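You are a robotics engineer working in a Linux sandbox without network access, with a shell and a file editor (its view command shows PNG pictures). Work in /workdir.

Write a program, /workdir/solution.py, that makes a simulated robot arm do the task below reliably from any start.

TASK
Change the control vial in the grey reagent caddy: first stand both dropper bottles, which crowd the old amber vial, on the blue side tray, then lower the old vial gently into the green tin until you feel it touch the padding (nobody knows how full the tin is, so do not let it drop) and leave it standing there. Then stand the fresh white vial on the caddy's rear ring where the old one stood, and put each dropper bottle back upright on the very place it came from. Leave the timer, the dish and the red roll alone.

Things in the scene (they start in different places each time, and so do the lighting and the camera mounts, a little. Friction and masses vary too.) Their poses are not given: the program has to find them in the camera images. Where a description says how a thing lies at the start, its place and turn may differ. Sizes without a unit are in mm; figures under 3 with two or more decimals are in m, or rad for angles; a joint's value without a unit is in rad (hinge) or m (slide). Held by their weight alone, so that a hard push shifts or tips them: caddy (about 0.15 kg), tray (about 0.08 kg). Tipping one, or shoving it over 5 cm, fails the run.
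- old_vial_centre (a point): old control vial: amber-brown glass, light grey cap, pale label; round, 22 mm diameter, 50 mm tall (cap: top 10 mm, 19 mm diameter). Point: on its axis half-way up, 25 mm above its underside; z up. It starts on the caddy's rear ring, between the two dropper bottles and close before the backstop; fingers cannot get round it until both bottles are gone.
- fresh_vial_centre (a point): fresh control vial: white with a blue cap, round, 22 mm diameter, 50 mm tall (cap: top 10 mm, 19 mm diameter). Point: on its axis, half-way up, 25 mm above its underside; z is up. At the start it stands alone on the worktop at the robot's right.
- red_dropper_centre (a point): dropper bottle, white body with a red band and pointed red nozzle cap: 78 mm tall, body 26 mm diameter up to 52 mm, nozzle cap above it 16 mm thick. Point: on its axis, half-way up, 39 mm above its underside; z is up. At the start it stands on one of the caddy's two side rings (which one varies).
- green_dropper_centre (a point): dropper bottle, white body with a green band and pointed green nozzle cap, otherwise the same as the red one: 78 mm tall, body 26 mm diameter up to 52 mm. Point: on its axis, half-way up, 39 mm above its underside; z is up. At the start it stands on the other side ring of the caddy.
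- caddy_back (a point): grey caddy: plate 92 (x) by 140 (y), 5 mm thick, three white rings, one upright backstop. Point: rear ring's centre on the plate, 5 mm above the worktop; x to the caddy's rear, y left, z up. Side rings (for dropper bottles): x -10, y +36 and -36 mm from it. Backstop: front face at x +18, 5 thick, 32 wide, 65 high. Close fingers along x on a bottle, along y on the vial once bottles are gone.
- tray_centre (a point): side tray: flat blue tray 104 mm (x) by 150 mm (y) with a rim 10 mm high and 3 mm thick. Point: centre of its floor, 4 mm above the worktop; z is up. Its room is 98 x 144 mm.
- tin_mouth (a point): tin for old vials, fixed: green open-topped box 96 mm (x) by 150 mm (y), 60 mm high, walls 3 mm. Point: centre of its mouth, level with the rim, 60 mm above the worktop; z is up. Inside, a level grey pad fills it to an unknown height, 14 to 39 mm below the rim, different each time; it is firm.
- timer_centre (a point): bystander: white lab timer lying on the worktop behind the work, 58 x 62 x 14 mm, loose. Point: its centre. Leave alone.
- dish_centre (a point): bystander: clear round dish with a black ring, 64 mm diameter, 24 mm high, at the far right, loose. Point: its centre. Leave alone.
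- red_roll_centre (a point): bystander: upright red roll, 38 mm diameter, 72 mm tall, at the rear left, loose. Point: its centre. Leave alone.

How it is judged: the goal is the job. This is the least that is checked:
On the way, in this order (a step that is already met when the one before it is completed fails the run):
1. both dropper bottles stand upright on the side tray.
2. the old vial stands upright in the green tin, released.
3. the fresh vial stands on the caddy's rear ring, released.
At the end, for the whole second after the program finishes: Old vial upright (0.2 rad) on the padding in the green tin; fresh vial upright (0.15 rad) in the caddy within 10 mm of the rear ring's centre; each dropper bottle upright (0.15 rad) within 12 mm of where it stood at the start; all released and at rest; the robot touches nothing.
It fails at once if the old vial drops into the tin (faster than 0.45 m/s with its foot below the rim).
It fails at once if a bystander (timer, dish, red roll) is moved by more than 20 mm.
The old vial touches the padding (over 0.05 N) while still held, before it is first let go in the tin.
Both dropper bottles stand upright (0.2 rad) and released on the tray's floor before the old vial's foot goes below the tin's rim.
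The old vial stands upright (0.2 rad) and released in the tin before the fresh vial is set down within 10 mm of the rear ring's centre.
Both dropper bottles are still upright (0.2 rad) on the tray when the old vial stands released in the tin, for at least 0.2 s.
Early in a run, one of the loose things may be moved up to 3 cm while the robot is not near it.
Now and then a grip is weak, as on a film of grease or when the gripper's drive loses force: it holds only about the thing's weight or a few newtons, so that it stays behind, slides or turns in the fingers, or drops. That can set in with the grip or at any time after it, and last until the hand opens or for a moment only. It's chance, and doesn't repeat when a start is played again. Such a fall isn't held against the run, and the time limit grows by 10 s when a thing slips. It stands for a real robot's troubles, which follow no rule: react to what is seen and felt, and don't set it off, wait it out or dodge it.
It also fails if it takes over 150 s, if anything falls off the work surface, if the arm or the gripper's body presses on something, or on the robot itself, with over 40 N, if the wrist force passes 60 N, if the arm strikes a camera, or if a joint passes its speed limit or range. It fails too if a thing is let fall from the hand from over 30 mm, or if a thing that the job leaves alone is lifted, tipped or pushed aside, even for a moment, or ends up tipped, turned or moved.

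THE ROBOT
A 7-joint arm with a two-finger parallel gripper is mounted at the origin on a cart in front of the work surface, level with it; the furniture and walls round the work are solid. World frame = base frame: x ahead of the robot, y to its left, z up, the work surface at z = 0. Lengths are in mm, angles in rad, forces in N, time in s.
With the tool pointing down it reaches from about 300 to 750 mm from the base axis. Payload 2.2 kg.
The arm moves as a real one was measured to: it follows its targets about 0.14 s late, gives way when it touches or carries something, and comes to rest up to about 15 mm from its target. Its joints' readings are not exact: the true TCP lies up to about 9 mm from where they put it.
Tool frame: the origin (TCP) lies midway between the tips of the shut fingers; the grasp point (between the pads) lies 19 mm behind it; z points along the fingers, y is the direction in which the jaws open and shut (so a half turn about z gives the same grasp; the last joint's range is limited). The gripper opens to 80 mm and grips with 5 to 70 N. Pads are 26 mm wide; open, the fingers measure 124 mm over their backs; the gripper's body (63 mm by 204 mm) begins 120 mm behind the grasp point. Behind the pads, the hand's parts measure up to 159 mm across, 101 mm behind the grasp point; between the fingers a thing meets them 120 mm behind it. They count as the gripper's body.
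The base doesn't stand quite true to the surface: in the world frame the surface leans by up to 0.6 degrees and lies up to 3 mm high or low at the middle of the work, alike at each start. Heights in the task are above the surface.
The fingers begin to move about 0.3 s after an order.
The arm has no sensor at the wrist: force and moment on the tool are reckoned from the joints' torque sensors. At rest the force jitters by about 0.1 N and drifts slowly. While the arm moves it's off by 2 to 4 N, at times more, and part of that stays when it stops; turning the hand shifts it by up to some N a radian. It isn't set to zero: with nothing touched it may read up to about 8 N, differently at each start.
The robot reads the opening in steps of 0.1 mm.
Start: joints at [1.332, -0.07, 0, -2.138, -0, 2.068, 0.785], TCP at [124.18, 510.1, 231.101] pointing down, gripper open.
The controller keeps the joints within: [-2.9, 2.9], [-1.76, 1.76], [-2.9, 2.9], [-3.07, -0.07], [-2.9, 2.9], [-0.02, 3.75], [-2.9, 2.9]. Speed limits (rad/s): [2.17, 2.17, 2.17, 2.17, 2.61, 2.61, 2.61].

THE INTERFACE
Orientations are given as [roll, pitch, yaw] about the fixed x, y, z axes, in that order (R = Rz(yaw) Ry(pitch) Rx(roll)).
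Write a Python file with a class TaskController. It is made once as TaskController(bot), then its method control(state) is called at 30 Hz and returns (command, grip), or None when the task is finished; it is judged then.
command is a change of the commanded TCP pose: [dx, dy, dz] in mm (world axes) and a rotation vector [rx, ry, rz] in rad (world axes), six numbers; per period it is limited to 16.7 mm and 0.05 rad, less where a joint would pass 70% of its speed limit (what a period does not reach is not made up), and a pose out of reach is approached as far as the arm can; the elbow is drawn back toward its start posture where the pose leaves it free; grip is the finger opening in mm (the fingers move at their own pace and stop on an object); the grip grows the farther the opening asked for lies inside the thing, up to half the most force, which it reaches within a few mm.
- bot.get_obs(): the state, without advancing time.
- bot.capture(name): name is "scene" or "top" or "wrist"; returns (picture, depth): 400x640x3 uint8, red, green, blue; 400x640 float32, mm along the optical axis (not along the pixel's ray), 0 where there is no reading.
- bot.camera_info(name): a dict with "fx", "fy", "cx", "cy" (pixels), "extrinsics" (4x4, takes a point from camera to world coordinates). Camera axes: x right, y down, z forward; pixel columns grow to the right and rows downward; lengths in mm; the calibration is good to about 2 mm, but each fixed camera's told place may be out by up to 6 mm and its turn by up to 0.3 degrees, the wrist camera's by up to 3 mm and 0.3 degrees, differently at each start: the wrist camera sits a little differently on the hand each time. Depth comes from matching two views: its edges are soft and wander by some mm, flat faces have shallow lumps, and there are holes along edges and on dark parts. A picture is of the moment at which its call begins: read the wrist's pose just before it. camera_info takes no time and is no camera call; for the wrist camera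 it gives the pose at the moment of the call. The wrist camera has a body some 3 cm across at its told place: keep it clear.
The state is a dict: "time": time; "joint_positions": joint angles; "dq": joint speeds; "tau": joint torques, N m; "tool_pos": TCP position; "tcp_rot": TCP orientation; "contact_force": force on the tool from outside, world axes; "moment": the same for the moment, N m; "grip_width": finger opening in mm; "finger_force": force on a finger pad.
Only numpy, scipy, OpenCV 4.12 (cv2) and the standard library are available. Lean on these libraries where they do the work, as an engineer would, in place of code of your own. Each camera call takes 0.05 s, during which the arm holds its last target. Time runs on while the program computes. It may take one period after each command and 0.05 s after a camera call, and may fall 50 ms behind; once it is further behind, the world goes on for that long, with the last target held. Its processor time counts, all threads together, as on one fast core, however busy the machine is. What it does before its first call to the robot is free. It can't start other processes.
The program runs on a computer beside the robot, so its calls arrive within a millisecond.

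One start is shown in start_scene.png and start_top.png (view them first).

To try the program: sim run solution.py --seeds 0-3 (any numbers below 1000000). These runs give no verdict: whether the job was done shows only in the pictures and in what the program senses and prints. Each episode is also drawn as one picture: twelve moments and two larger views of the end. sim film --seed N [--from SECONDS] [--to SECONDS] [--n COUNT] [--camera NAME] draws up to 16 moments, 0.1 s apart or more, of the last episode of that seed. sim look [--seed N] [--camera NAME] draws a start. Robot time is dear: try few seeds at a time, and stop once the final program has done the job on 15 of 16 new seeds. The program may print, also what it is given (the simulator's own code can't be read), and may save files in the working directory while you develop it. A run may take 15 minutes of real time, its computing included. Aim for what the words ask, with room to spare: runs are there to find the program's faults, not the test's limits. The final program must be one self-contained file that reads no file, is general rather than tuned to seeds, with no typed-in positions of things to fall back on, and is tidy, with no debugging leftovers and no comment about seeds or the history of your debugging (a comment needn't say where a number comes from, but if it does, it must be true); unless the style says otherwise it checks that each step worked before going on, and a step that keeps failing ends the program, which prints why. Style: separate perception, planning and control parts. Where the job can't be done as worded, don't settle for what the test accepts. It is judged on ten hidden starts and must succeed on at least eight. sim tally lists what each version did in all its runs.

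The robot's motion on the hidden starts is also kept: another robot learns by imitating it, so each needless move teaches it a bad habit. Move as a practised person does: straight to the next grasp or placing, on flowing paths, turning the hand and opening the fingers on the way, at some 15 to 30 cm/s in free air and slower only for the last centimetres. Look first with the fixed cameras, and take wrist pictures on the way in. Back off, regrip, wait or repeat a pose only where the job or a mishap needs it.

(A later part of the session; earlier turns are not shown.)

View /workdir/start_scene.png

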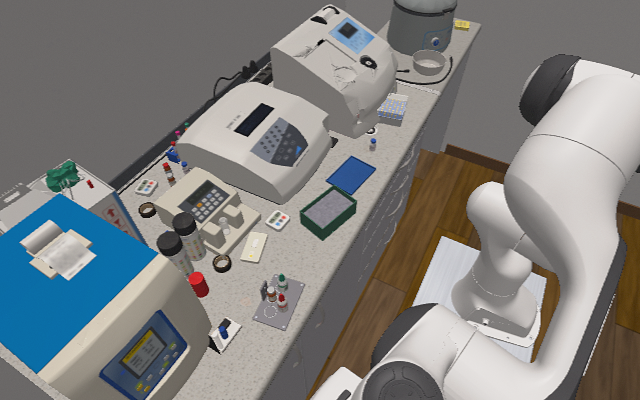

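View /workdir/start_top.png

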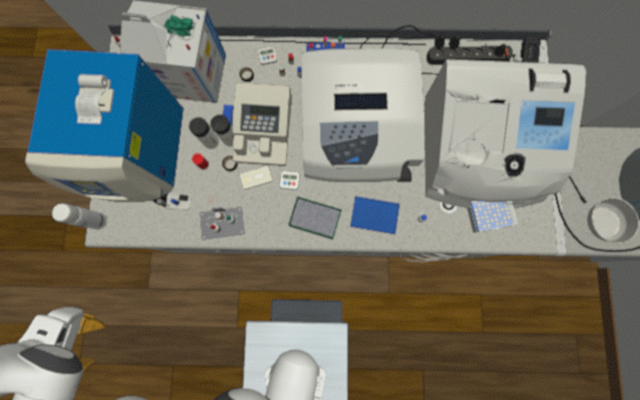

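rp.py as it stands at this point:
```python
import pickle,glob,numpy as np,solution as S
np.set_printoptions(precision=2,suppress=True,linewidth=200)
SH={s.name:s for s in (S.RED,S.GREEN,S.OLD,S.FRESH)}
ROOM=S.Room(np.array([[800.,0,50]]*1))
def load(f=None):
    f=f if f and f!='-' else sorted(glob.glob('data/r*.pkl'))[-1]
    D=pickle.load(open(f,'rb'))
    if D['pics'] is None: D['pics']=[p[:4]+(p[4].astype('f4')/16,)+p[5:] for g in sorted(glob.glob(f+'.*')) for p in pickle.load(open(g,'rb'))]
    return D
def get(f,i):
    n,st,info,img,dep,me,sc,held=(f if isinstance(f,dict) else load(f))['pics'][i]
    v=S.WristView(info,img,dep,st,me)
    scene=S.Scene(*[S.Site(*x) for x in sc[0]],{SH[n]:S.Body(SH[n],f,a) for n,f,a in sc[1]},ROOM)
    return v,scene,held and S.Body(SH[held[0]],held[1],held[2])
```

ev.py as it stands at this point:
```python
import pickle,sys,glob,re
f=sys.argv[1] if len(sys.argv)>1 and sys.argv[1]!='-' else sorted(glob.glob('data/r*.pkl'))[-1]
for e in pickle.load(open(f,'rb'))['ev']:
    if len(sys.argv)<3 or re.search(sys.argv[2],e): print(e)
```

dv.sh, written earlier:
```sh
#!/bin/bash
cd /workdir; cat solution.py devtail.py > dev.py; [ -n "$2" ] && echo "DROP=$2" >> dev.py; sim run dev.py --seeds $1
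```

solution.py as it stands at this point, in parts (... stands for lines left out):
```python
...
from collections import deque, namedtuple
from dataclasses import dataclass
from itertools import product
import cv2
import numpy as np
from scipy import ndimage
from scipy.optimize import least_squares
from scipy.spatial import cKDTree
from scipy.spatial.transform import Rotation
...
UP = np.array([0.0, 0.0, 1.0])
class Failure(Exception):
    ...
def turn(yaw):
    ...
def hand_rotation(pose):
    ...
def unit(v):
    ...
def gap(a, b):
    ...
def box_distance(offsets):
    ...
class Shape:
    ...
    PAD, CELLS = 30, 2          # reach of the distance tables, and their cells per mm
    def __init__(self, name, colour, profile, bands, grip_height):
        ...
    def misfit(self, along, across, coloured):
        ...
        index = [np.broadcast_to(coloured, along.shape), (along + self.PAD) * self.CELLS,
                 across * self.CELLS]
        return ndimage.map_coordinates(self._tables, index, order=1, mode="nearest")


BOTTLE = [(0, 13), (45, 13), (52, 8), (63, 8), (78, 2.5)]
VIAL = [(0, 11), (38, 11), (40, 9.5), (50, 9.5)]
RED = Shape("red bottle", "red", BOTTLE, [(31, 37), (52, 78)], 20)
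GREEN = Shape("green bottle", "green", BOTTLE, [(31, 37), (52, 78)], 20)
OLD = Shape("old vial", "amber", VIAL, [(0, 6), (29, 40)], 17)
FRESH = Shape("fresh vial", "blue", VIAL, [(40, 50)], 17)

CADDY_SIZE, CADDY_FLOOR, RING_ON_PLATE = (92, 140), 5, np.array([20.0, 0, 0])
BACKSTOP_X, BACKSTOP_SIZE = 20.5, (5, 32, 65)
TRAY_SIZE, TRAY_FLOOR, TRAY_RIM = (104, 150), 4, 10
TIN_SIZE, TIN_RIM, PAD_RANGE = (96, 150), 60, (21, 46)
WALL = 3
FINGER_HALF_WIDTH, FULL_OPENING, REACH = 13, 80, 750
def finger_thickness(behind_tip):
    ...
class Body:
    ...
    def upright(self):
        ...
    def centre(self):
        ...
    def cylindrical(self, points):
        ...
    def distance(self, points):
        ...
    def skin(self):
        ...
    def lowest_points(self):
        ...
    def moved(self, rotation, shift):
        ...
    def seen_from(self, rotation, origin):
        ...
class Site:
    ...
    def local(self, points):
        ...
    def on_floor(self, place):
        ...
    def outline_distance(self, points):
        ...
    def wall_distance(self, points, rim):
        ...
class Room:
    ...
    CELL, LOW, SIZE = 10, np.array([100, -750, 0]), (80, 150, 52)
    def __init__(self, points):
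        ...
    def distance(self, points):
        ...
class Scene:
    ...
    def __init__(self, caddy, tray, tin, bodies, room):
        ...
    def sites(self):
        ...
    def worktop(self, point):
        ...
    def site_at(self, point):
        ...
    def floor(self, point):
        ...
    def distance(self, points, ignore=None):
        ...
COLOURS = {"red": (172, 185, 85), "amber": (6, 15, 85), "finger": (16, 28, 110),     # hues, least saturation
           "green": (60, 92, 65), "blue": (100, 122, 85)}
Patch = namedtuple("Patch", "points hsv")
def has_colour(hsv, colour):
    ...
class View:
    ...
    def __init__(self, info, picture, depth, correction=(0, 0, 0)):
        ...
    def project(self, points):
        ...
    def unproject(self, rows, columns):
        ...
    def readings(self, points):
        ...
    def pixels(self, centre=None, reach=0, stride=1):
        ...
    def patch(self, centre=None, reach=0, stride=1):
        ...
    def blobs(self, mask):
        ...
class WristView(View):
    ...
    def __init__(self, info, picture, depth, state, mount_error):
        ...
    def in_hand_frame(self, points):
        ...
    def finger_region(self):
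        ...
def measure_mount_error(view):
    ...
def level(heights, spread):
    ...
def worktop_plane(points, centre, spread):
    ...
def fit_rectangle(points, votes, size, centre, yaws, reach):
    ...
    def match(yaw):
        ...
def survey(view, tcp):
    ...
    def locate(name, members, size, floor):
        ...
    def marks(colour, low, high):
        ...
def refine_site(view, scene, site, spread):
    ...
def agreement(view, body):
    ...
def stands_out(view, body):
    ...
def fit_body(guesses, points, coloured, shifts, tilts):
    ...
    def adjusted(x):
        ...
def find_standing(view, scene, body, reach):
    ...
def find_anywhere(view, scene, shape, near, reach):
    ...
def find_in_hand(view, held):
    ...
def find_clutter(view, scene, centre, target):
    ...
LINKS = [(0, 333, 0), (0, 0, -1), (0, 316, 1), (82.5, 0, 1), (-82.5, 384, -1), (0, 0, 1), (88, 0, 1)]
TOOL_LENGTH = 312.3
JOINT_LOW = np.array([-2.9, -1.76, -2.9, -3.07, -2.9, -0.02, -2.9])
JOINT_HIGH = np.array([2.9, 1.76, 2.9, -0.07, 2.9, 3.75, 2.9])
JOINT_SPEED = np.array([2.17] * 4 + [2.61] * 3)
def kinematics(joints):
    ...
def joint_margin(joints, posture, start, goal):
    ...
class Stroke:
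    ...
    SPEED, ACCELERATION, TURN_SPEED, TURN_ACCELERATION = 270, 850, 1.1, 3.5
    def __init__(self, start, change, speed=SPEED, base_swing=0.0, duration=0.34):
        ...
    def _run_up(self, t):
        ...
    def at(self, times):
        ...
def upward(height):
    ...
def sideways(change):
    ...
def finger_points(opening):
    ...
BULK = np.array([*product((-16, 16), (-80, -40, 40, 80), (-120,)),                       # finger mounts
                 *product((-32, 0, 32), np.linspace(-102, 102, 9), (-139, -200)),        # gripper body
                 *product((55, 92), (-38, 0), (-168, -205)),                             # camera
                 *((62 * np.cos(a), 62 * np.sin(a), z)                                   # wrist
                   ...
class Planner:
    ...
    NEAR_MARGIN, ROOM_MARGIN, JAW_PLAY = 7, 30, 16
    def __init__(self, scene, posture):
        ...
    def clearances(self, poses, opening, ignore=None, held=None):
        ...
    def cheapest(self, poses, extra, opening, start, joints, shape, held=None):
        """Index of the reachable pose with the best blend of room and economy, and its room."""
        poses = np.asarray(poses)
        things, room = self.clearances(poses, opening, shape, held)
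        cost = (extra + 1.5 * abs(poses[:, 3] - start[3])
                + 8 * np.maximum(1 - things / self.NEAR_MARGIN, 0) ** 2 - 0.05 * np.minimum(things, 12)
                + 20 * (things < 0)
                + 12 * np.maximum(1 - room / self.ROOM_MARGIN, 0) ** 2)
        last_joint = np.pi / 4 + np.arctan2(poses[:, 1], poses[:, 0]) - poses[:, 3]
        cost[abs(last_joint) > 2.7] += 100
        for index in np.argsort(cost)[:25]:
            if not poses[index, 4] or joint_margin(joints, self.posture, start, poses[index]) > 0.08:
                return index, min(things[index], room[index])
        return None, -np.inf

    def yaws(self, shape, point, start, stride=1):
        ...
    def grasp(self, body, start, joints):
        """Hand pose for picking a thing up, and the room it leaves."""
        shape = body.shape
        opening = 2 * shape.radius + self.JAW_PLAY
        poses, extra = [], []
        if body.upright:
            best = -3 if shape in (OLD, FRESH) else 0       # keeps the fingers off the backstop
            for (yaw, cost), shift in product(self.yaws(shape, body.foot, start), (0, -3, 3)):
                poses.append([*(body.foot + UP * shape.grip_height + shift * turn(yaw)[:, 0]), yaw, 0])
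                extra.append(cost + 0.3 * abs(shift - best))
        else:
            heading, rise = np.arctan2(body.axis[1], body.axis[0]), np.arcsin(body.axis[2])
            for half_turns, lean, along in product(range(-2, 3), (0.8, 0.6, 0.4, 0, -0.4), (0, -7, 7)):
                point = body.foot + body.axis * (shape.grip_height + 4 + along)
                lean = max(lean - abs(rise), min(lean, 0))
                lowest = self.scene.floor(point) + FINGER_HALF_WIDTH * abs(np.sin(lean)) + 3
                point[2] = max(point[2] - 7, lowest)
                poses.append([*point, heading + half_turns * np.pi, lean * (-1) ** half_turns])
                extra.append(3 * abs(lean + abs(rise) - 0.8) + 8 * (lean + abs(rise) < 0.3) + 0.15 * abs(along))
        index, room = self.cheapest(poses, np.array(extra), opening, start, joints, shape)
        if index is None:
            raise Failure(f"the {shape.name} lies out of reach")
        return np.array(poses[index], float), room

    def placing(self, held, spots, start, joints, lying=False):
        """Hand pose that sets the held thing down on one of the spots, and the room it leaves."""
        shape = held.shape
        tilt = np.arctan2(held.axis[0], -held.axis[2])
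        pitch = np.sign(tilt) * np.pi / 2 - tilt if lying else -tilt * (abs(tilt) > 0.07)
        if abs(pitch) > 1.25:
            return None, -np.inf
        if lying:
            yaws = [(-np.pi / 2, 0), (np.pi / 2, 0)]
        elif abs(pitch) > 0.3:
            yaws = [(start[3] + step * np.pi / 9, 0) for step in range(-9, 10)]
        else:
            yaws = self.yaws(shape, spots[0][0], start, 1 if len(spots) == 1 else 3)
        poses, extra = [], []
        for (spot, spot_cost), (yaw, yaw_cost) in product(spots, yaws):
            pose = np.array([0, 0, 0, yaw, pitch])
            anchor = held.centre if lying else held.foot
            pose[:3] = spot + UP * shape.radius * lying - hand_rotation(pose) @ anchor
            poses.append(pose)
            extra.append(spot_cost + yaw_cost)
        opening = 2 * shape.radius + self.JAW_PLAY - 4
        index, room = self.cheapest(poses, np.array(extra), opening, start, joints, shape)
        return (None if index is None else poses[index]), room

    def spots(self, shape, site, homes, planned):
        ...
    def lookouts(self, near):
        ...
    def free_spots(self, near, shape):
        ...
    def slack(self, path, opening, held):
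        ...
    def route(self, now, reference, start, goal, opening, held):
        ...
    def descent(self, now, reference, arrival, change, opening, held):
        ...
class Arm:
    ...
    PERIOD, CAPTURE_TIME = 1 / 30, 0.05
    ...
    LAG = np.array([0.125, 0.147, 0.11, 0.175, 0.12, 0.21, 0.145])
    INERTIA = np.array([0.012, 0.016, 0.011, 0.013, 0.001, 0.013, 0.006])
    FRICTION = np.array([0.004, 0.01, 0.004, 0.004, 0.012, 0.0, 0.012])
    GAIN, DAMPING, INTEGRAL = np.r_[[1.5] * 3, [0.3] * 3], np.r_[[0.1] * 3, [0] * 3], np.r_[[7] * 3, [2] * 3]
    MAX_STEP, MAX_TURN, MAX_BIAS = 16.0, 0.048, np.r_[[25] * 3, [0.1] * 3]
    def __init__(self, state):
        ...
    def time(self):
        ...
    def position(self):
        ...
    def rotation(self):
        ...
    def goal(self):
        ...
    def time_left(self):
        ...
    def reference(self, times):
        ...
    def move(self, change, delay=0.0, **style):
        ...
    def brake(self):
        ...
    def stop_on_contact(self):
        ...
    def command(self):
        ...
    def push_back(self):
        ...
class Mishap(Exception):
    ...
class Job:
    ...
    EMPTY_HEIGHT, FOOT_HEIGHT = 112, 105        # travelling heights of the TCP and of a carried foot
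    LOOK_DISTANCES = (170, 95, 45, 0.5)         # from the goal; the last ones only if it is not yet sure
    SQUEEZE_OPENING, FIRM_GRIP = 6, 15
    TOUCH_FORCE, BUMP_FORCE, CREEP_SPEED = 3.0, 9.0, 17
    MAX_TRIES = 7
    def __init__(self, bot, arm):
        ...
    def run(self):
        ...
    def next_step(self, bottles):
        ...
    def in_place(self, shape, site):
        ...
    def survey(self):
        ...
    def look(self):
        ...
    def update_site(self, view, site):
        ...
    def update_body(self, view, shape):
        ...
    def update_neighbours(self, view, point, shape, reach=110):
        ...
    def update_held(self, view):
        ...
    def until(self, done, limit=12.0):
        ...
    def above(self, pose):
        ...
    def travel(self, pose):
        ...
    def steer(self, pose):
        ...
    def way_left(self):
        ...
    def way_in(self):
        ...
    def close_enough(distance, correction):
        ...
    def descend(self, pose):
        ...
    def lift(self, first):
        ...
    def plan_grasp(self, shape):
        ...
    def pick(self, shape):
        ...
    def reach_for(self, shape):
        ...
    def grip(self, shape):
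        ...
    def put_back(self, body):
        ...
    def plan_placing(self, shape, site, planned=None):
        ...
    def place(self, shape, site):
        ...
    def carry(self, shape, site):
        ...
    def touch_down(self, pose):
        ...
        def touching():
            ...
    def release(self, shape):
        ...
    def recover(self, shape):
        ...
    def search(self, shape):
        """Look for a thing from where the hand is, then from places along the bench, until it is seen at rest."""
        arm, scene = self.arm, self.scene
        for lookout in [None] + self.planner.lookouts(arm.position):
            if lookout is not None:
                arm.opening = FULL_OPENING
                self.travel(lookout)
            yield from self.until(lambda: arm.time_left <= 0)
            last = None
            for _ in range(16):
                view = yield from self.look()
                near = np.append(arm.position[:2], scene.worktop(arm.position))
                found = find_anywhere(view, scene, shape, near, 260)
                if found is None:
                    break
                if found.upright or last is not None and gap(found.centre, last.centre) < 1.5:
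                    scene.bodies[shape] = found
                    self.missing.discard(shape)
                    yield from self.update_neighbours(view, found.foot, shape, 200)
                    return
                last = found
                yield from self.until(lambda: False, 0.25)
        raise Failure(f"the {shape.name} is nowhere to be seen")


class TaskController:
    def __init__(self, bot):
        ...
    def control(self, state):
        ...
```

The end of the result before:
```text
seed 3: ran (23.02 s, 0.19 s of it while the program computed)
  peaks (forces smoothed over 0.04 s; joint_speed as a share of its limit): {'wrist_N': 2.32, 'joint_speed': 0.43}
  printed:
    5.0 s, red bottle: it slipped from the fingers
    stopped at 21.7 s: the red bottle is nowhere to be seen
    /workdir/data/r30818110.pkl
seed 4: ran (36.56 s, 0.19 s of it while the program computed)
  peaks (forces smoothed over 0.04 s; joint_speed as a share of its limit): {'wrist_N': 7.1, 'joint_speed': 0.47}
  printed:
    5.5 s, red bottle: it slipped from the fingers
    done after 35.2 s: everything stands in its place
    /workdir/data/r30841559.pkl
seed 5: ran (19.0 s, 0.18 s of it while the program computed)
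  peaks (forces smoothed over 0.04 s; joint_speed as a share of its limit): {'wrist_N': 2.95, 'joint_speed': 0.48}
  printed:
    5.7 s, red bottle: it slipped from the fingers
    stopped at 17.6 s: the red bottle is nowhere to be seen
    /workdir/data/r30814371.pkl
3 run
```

```bash
cd /workdir; sim film --seed 3 --from 4.4 --to 7.4 --n 16 --camera wrist; sim film --seed 5 --from 5.0 --to 8 --n 16 --camera wrist; ls -t pics | head -5
```

```text
picture: /workdir/pics/part_4_3.png
picture: /workdir/pics/part_5_5.png
part_5_5.png
part_4_3.png
film_34_5.png
film_34_4.png
film_34_3.png
```

View /workdir/pics/part_4_3.png

View /workdir/pics/part_5_5.png

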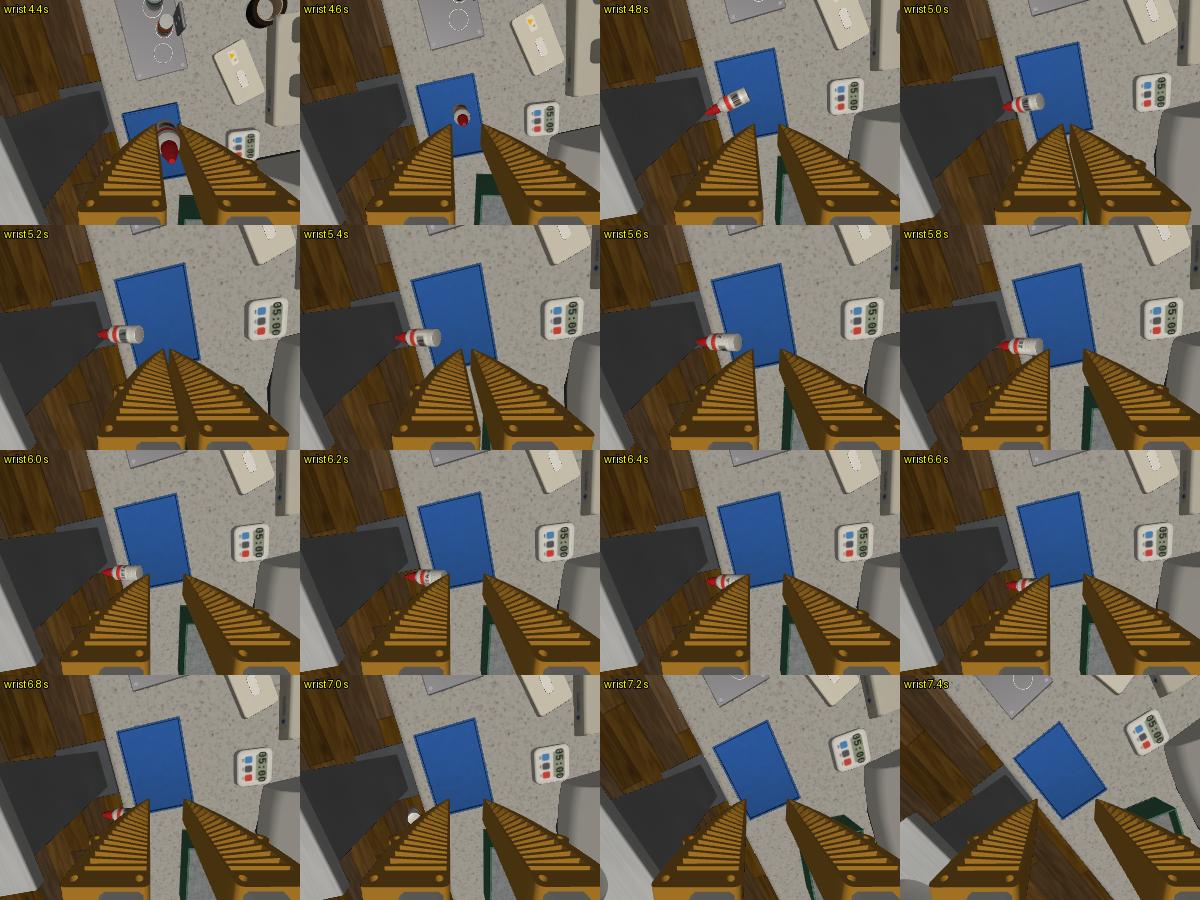

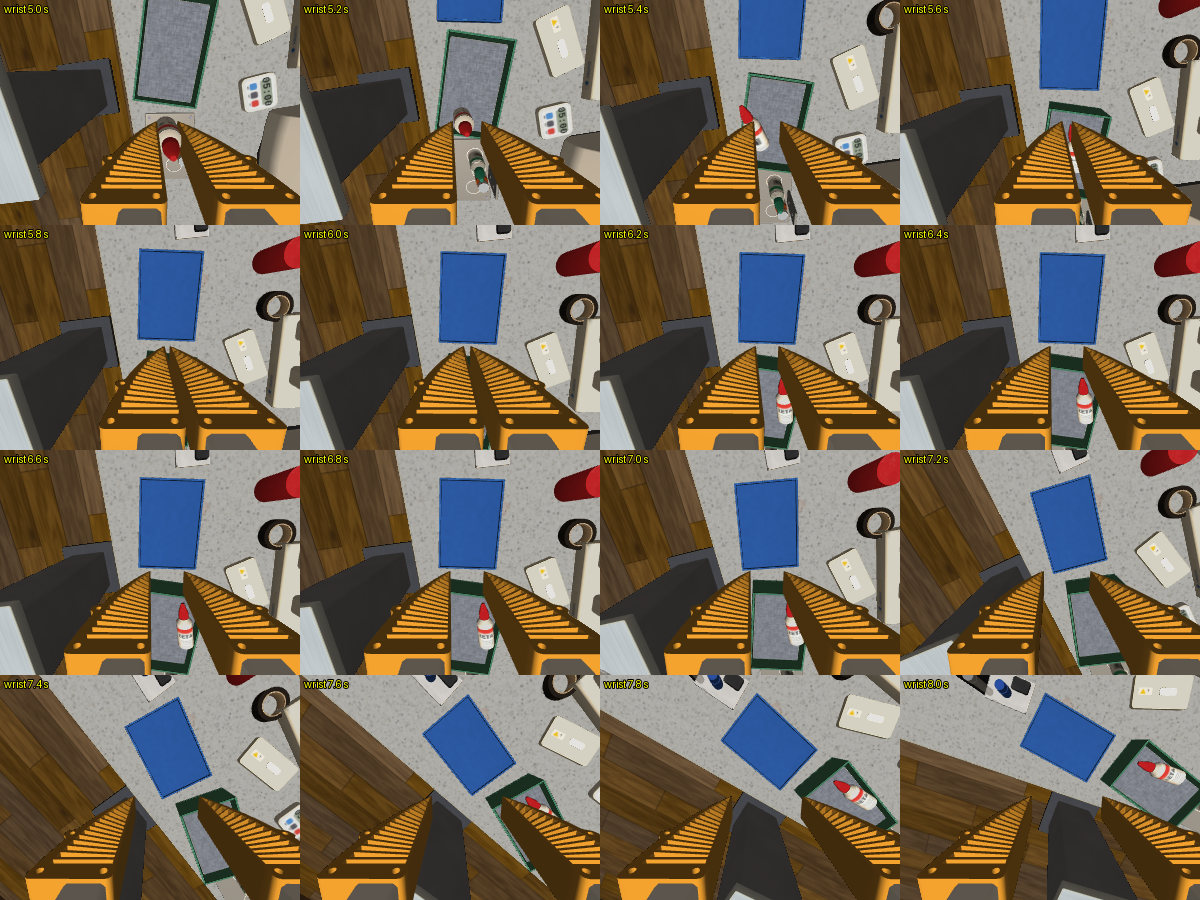

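```bash
cd /workdir; python3 - <<'E'
exec(open('ed.py').read())
rep('''                near = np.append(arm.position[:2], scene.worktop(arm.position))
''','''                for site in scene.sites if last is None else ():
                    if gap(site.origin, arm.position) < 220:
                        self.update_site(view, site)
                near = np.append(arm.position[:2], scene.worktop(arm.position))
''')
save()
E
cat > t6.py <<'E'
from rp import *
import sys
D=load(sys.argv[1]);sh=SH[sys.argv[2]]
for i in range(int(sys.argv[3]),min(len(D['pics']),int(sys.argv[4]))):
    v,sc,h=get(D,i)
    for site in sc.sites:
        if S.gap(site.origin,v.tcp)<220:
            f=S.refine_site(v,sc,site,.48)
            if f: site.origin,site.yaw,site.floor=f.origin,f.yaw,f.floor
    b=S.find_anywhere(v,sc,sh,np.r_[v.tcp[:2],0],260); print(i,v.tcp,sc.tin.origin,sc.tin.floor,b and (b.foot,b.axis,S.agreement(v,b)))
    if b:
        st=D['pics'][i][1];sc.bodies[sh]=b;pl=S.Planner(sc,np.array([1.332,-.07,0,-2.138,0,2.068,.785]));print('   ',pl.grasp(b,np.r_[v.tcp,st['tcp_rot'][2],0],st['joint_positions']))
E
python3 t6.py data/r30814371.pkl 'red bottle' 6 14
```

```text
6 [449.1  102.04 123.  ] [464.34  97.6    0.2 ] 42.199090463268725 (array([440.23,  67.16,  54.08]), array([-0.34,  0.83,  0.44]), 0.9117647058823529)
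    (array([429.66,  92.98,  60.59,   1.96,   0.35]), np.float64(0.8296776551696118))
7 [455.14 158.95 122.54] [465.04  97.78   0.55] 42.11953249657746 None
8 [467.67 217.05 121.41] [470.53  96.05   0.76] 42.06864229138476 (array([492.47,  75.  ,  56.58]), array([-0.01,  1.  , -0.01]), 0.9509433962264151)
    (array([492.26, 106.  ,  55.07,   1.58,   0.79]), np.float64(2.4519147669972594))
9 [395.56 272.7  169.51] [465.91  98.57   1.17] 42.175411407076965 (array([492.63,  74.67,  56.87]), array([ 0.,  1., -0.]), 0.952054794520548)
    (array([492.73,  98.67,  53.65,   1.57,   0.6 ]), np.float64(-1.0520298869309457))
10 [395.08 116.9  171.17] [465.09  96.77   0.66] 42.12109820229112 (array([492.  ,  73.07,  56.34]), array([ 0.01,  1.  , -0.01]), 0.9459459459459459)
    (array([492.25,  97.07,  55.03,   1.56,   0.79]), np.float64(-1.2742074399850836))
11 [394.14 -39.91 170.38] [464.45  94.8   -0.53] 42.14751700809036 (array([491.56,  72.32,  55.32]), array([-0.  ,  1.  , -0.02]), 0.9709090909090909)
    (array([491.5 ,  96.32,  53.81,   1.57,   0.78]), np.float64(-1.0039959172805482))
12 [ 396.51 -195.83  168.48] [463.15 103.51   0.  ] 33.5 None
13 [506.61 273.39 198.16] [466.35  96.38   0.96] 42.0649685726782 (array([492.97,  73.49,  56.53]), array([ 0.01,  1.  , -0.01]), 0.9590443686006825)
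    (array([493.1 ,  97.49,  53.3 ,   1.57,   0.59]), np.float64(-0.8530653656725207))
```

```bash
cd /workdir; python3 - <<'E'
exec(open('ed.py').read())
between("            for half_turns, lean, along in product(","        index, room = self.cheapest(poses, np.array(extra), opening, start, joints, shape)\n        if index is None:",'''            # The hand leans toward the thing's top, so that turning it a quarter turn stands the thing up.
            # Set off to one side, a finger can wedge the thing away from a wall that it has rolled to.
            turns = [n for n in range(-2, 3) if -2.4 < heading + n * np.pi < 3.9]
            for half_turns, lean, along, aside in product(turns, (0.8, 0.6, 0.4, 0, -0.4), (0, -7, 7),
                                                          (0, -6, 6, -11, 11)):
                point = body.foot + body.axis * (shape.grip_height + 4 + along) + aside * turn(heading)[:, 1]
                lean = max(lean - abs(rise), min(lean, 0))
                lowest = self.scene.floor(body.centre) + FINGER_HALF_WIDTH * abs(np.sin(lean)) + 3
                point[2] = max(point[2] - 7, lowest)
                poses.append([*point, heading + half_turns * np.pi, lean * (-1) ** half_turns])
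                extra.append(3 * abs(lean + abs(rise) - 0.8) + 8 * (lean + abs(rise) < 0.3)
                             + 0.15 * abs(along) + 0.025 * aside ** 2)
''')
rep("gap(site.origin, arm.position) < 220","gap(site.origin, arm.position) < 180")
rep("for index in np.argsort(cost)[:25]:","for index in np.argsort(cost)[:60]:")
save()
E
python3 t6.py data/r30814371.pkl 'red bottle' 9 12; ./dv.sh 5 "{1:(0.7,0.3,34)}" | grep -v drawn;  ./dv.sh 6-7 "{3:(0.45,0.3,30)}" | grep -v drawn
```

```text
9 [395.56 272.7  169.51] [465.91  98.57   1.17] 42.175411407076965 (array([492.63,  74.67,  56.87]), array([ 0.,  1., -0.]), 0.952054794520548)
    (array([481.76, 105.71,  55.64,   1.57,   0.8 ]), np.float64(6.307921978775447))
10 [395.08 116.9  171.17] [465.09  96.77   0.66] 42.12109820229112 (array([492.  ,  73.07,  56.34]), array([ 0.01,  1.  , -0.01]), 0.9459459459459459)
    (array([481.32, 104.18,  55.03,   1.56,   0.79]), np.float64(6.006273493862373))
11 [394.14 -39.91 170.38] [464.45  94.8   -0.53] 42.14751700809036 (array([491.56,  72.32,  55.32]), array([-0.  ,  1.  , -0.02]), 0.9709090909090909)
    (array([480.5 ,  96.3 ,  53.81,   1.57,   0.78]), np.float64(4.9357460745536414))
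seed 5: ran (43.68 s, 0.35 s of it while the program computed)
  peaks (forces smoothed over 0.04 s; joint_speed as a share of its limit): {'wrist_N': 6.61, 'joint_speed': 0.63}
  printed:
    5.7 s, red bottle: it slipped from the fingers
    done after 42.3 s: everything stands in its place
    /workdir/data/r30986748.pkl
1 run
seed 6: ran (21.44 s, 0.53 s of it while the program computed)
  peaks (forces smoothed over 0.04 s; joint_speed as a share of its limit): {'wrist_N': 7.32, 'joint_speed': 0.52}
  printed:
    18.2 s, old vial: it slipped from the fingers
    stopped at 19.9 s: the old vial lies out of reach
    /workdir/data/r31026347.pkl
seed 7: ran (32.27 s, 0.11 s of it while the program computed)
  peaks (forces smoothed over 0.04 s; joint_speed as a share of its limit): {'wrist_N': 7.14, 'joint_speed': 0.49}
  printed:
    16.9 s, old vial: it slipped from the fingers
    stopped at 30.9 s: the old vial is nowhere to be seen
    /workdir/data/r31034470.pkl
2 run
```

```bash
cd /workdir; sim film --seed 5 --from 7 --to 16 --n 16; sim film --seed 6 --from 17.4 --to 20.4 --n 12 --camera wrist; sim film --seed 7 --from 16.2 --to 20 --n 16 --camera wrist;  python3 ev.py data/r30986748.pkl | awk '$1>5 && $1<16' | grep -v refine; python3 ev.py data/r31026347.pkl | tail -8
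```

View /workdir/pics/part_6_5.png

View /workdir/pics/part_7_6.png

View /workdir/pics/part_8_7.png

```text
picture: /workdir/pics/part_6_5.png
picture: /workdir/pics/part_7_6.png
picture: /workdir/pics/part_8_7.png
5.35 find_in_hand #6 4ms None | red bottle [ 1.2  0.  17.5] ax -0.01 0.00 -1.00
5.43 placing 7ms [483.7 240.4  21.8] yaw 1.44 pitch 0.00 room 27.7
5.57 find_in_hand #7 4ms None | red bottle [ 1.2  0.  17.5] ax -0.01 0.00 -1.00
5.65 placing 3ms [484.5 240.3  22.7] yaw 1.44 pitch 0.00 room 27.6
5.65 descent 4ms delay 0.00 before arrival 0.53
6.65 find_anywhere #8 94ms red bottle [494.4  80.1  56.5] ax -0.16 0.99 -0.01
6.96 find_anywhere #9 95ms red bottle [494.6  80.4  56.4] ax -0.16 0.99 -0.00
7.04 find_standing #9 6ms green bottle NONE
7.04 find_standing #9 0ms old vial NONE
7.04 grasp 31ms [484.8 103.2  55.1] yaw 1.73 pitch 0.80 room 8.1
7.04 route 3ms n=1 delay 0.00 T 1.27 
7.62 find_anywhere #10 55ms red bottle [494.2  80.2  56.3] ax -0.15 0.99 -0.01
7.62 grasp 31ms [483.7 109.9  54.9] yaw 1.72 pitch 0.79 room 6.5
7.62 descent 0ms delay 0.28 before arrival 0.40
9.26 find_in_hand #11 18ms red bottle [-20.2   0.   21. ] ax 0.70 0.00 -0.71 | red bottle [-21.2   0.   21.5] ax 0.70 0.00 -0.71
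9.26 placing 16ms [495.  304.6  35.6] yaw 1.72 pitch -0.78 room 29.1
9.26 route 7ms n=1 delay 0.00 T 1.92 
10.04 find_in_hand #12 16ms red bottle [-20.4   0.   21.2] ax 0.70 0.00 -0.71 | red bottle [-21.2   0.   21.5] ax 0.70 0.00 -0.71
10.12 placing 16ms [495.1 304.5  35.5] yaw 1.72 pitch -0.78 room 29.1
10.46 find_in_hand #13 18ms red bottle [-20.2   0.   21.2] ax 0.70 0.00 -0.71 | red bottle [-21.2   0.   21.5] ax 0.70 0.00 -0.71
10.54 placing 16ms [494.1 304.6  35.2] yaw 1.72 pitch -0.78 room 29.1
10.54 descent 3ms delay 0.05 before arrival 0.59
11.64 stop_on_contact 0ms pos [495.5 306.   35. ] push 3.3
12.44 find_standing #14 12ms red bottle [495.9 308.    5.1] ax 0.00 0.00 1.00 d=[0.7 1.3 0.3] loc=[-20.  386.4   6. ]
12.44 grasp 11ms [459.6 -40.2  24.5] yaw 1.57 pitch 0.00 room 11.0
12.44 route 3ms n=1 delay 0.00 T 1.78 
13.46 find_standing #15 8ms green bottle NONE
13.54 find_standing #15 0ms old vial NONE
13.54 grasp 9ms [459.6 -40.2  24.5] yaw 1.57 pitch 0.00 room 11.0
13.71 find_standing #16 11ms green bottle [458.8 -40.7   4.7] ax 0.00 0.00 1.00 d=[-0.7 -0.5  0.1] loc=[-11.5  35.8   5.5]
13.79 find_standing #16 9ms old vial [464.3 -78.1   3.9] ax 0.00 0.00 1.00 d=[33.2 19.1 -5.8] loc=[-1.3 -0.6  4.8]
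13.79 grasp 11ms [458.8 -40.7  24.7] yaw 1.57 pitch 0.00 room 10.5
13.89 find_standing #17 11ms green bottle [459.  -40.7   4.5] ax 0.00 0.00 1.00 d=[ 1.1  0.7 -0.5] loc=[-10.5  36.7   5. ]
13.97 find_standing #17 6ms old vial [464.4 -78.    3.8] ax 0.00 0.00 1.00 d=[ 1.2  0.9 -0.4] loc=[-0.2  0.5  4.4]
13.97 grasp 11ms [459.  -40.7  24.5] yaw 1.57 pitch 0.00 room 11.2
13.97 descent 4ms delay 0.00 before arrival 0.34
15.47 find_in_hand #18 23ms green bottle [ 1.5  0.  20.5] ax -0.01 0.00 -1.00 | green bottle [ 0.3  0.  20.6] ax -0.01 0.00 -1.00
15.47 placing 4ms [483.6 241.2  25.6] yaw 1.57 pitch 0.00 room 27.5
15.47 route 3ms n=1 delay 0.00 T 1.55 
18.02 placing 4ms [479.6  95.9  41.5] yaw -0.08 pitch 0.00 room 28.1
18.02 descent 4ms delay 0.00 before arrival 0.48
19.16 refine_site #22 16ms (96, 150) [483.9  96.6   2.6] -0.103 22.3
19.16 find_anywhere #22 216ms old vial [472.6   1.   13.7] ax -0.97 -0.24 -0.04
19.45 find_anywhere #23 87ms old vial [472.6   1.   13.7] ax -0.97 -0.25 -0.04
19.45 grasp 75ms [455.  -14.8  10.2] yaw 0.25 pitch -0.36 room 1.7
19.45 route 3ms n=1 delay 0.00 T 0.95 
19.88 find_anywhere #24 35ms None
```

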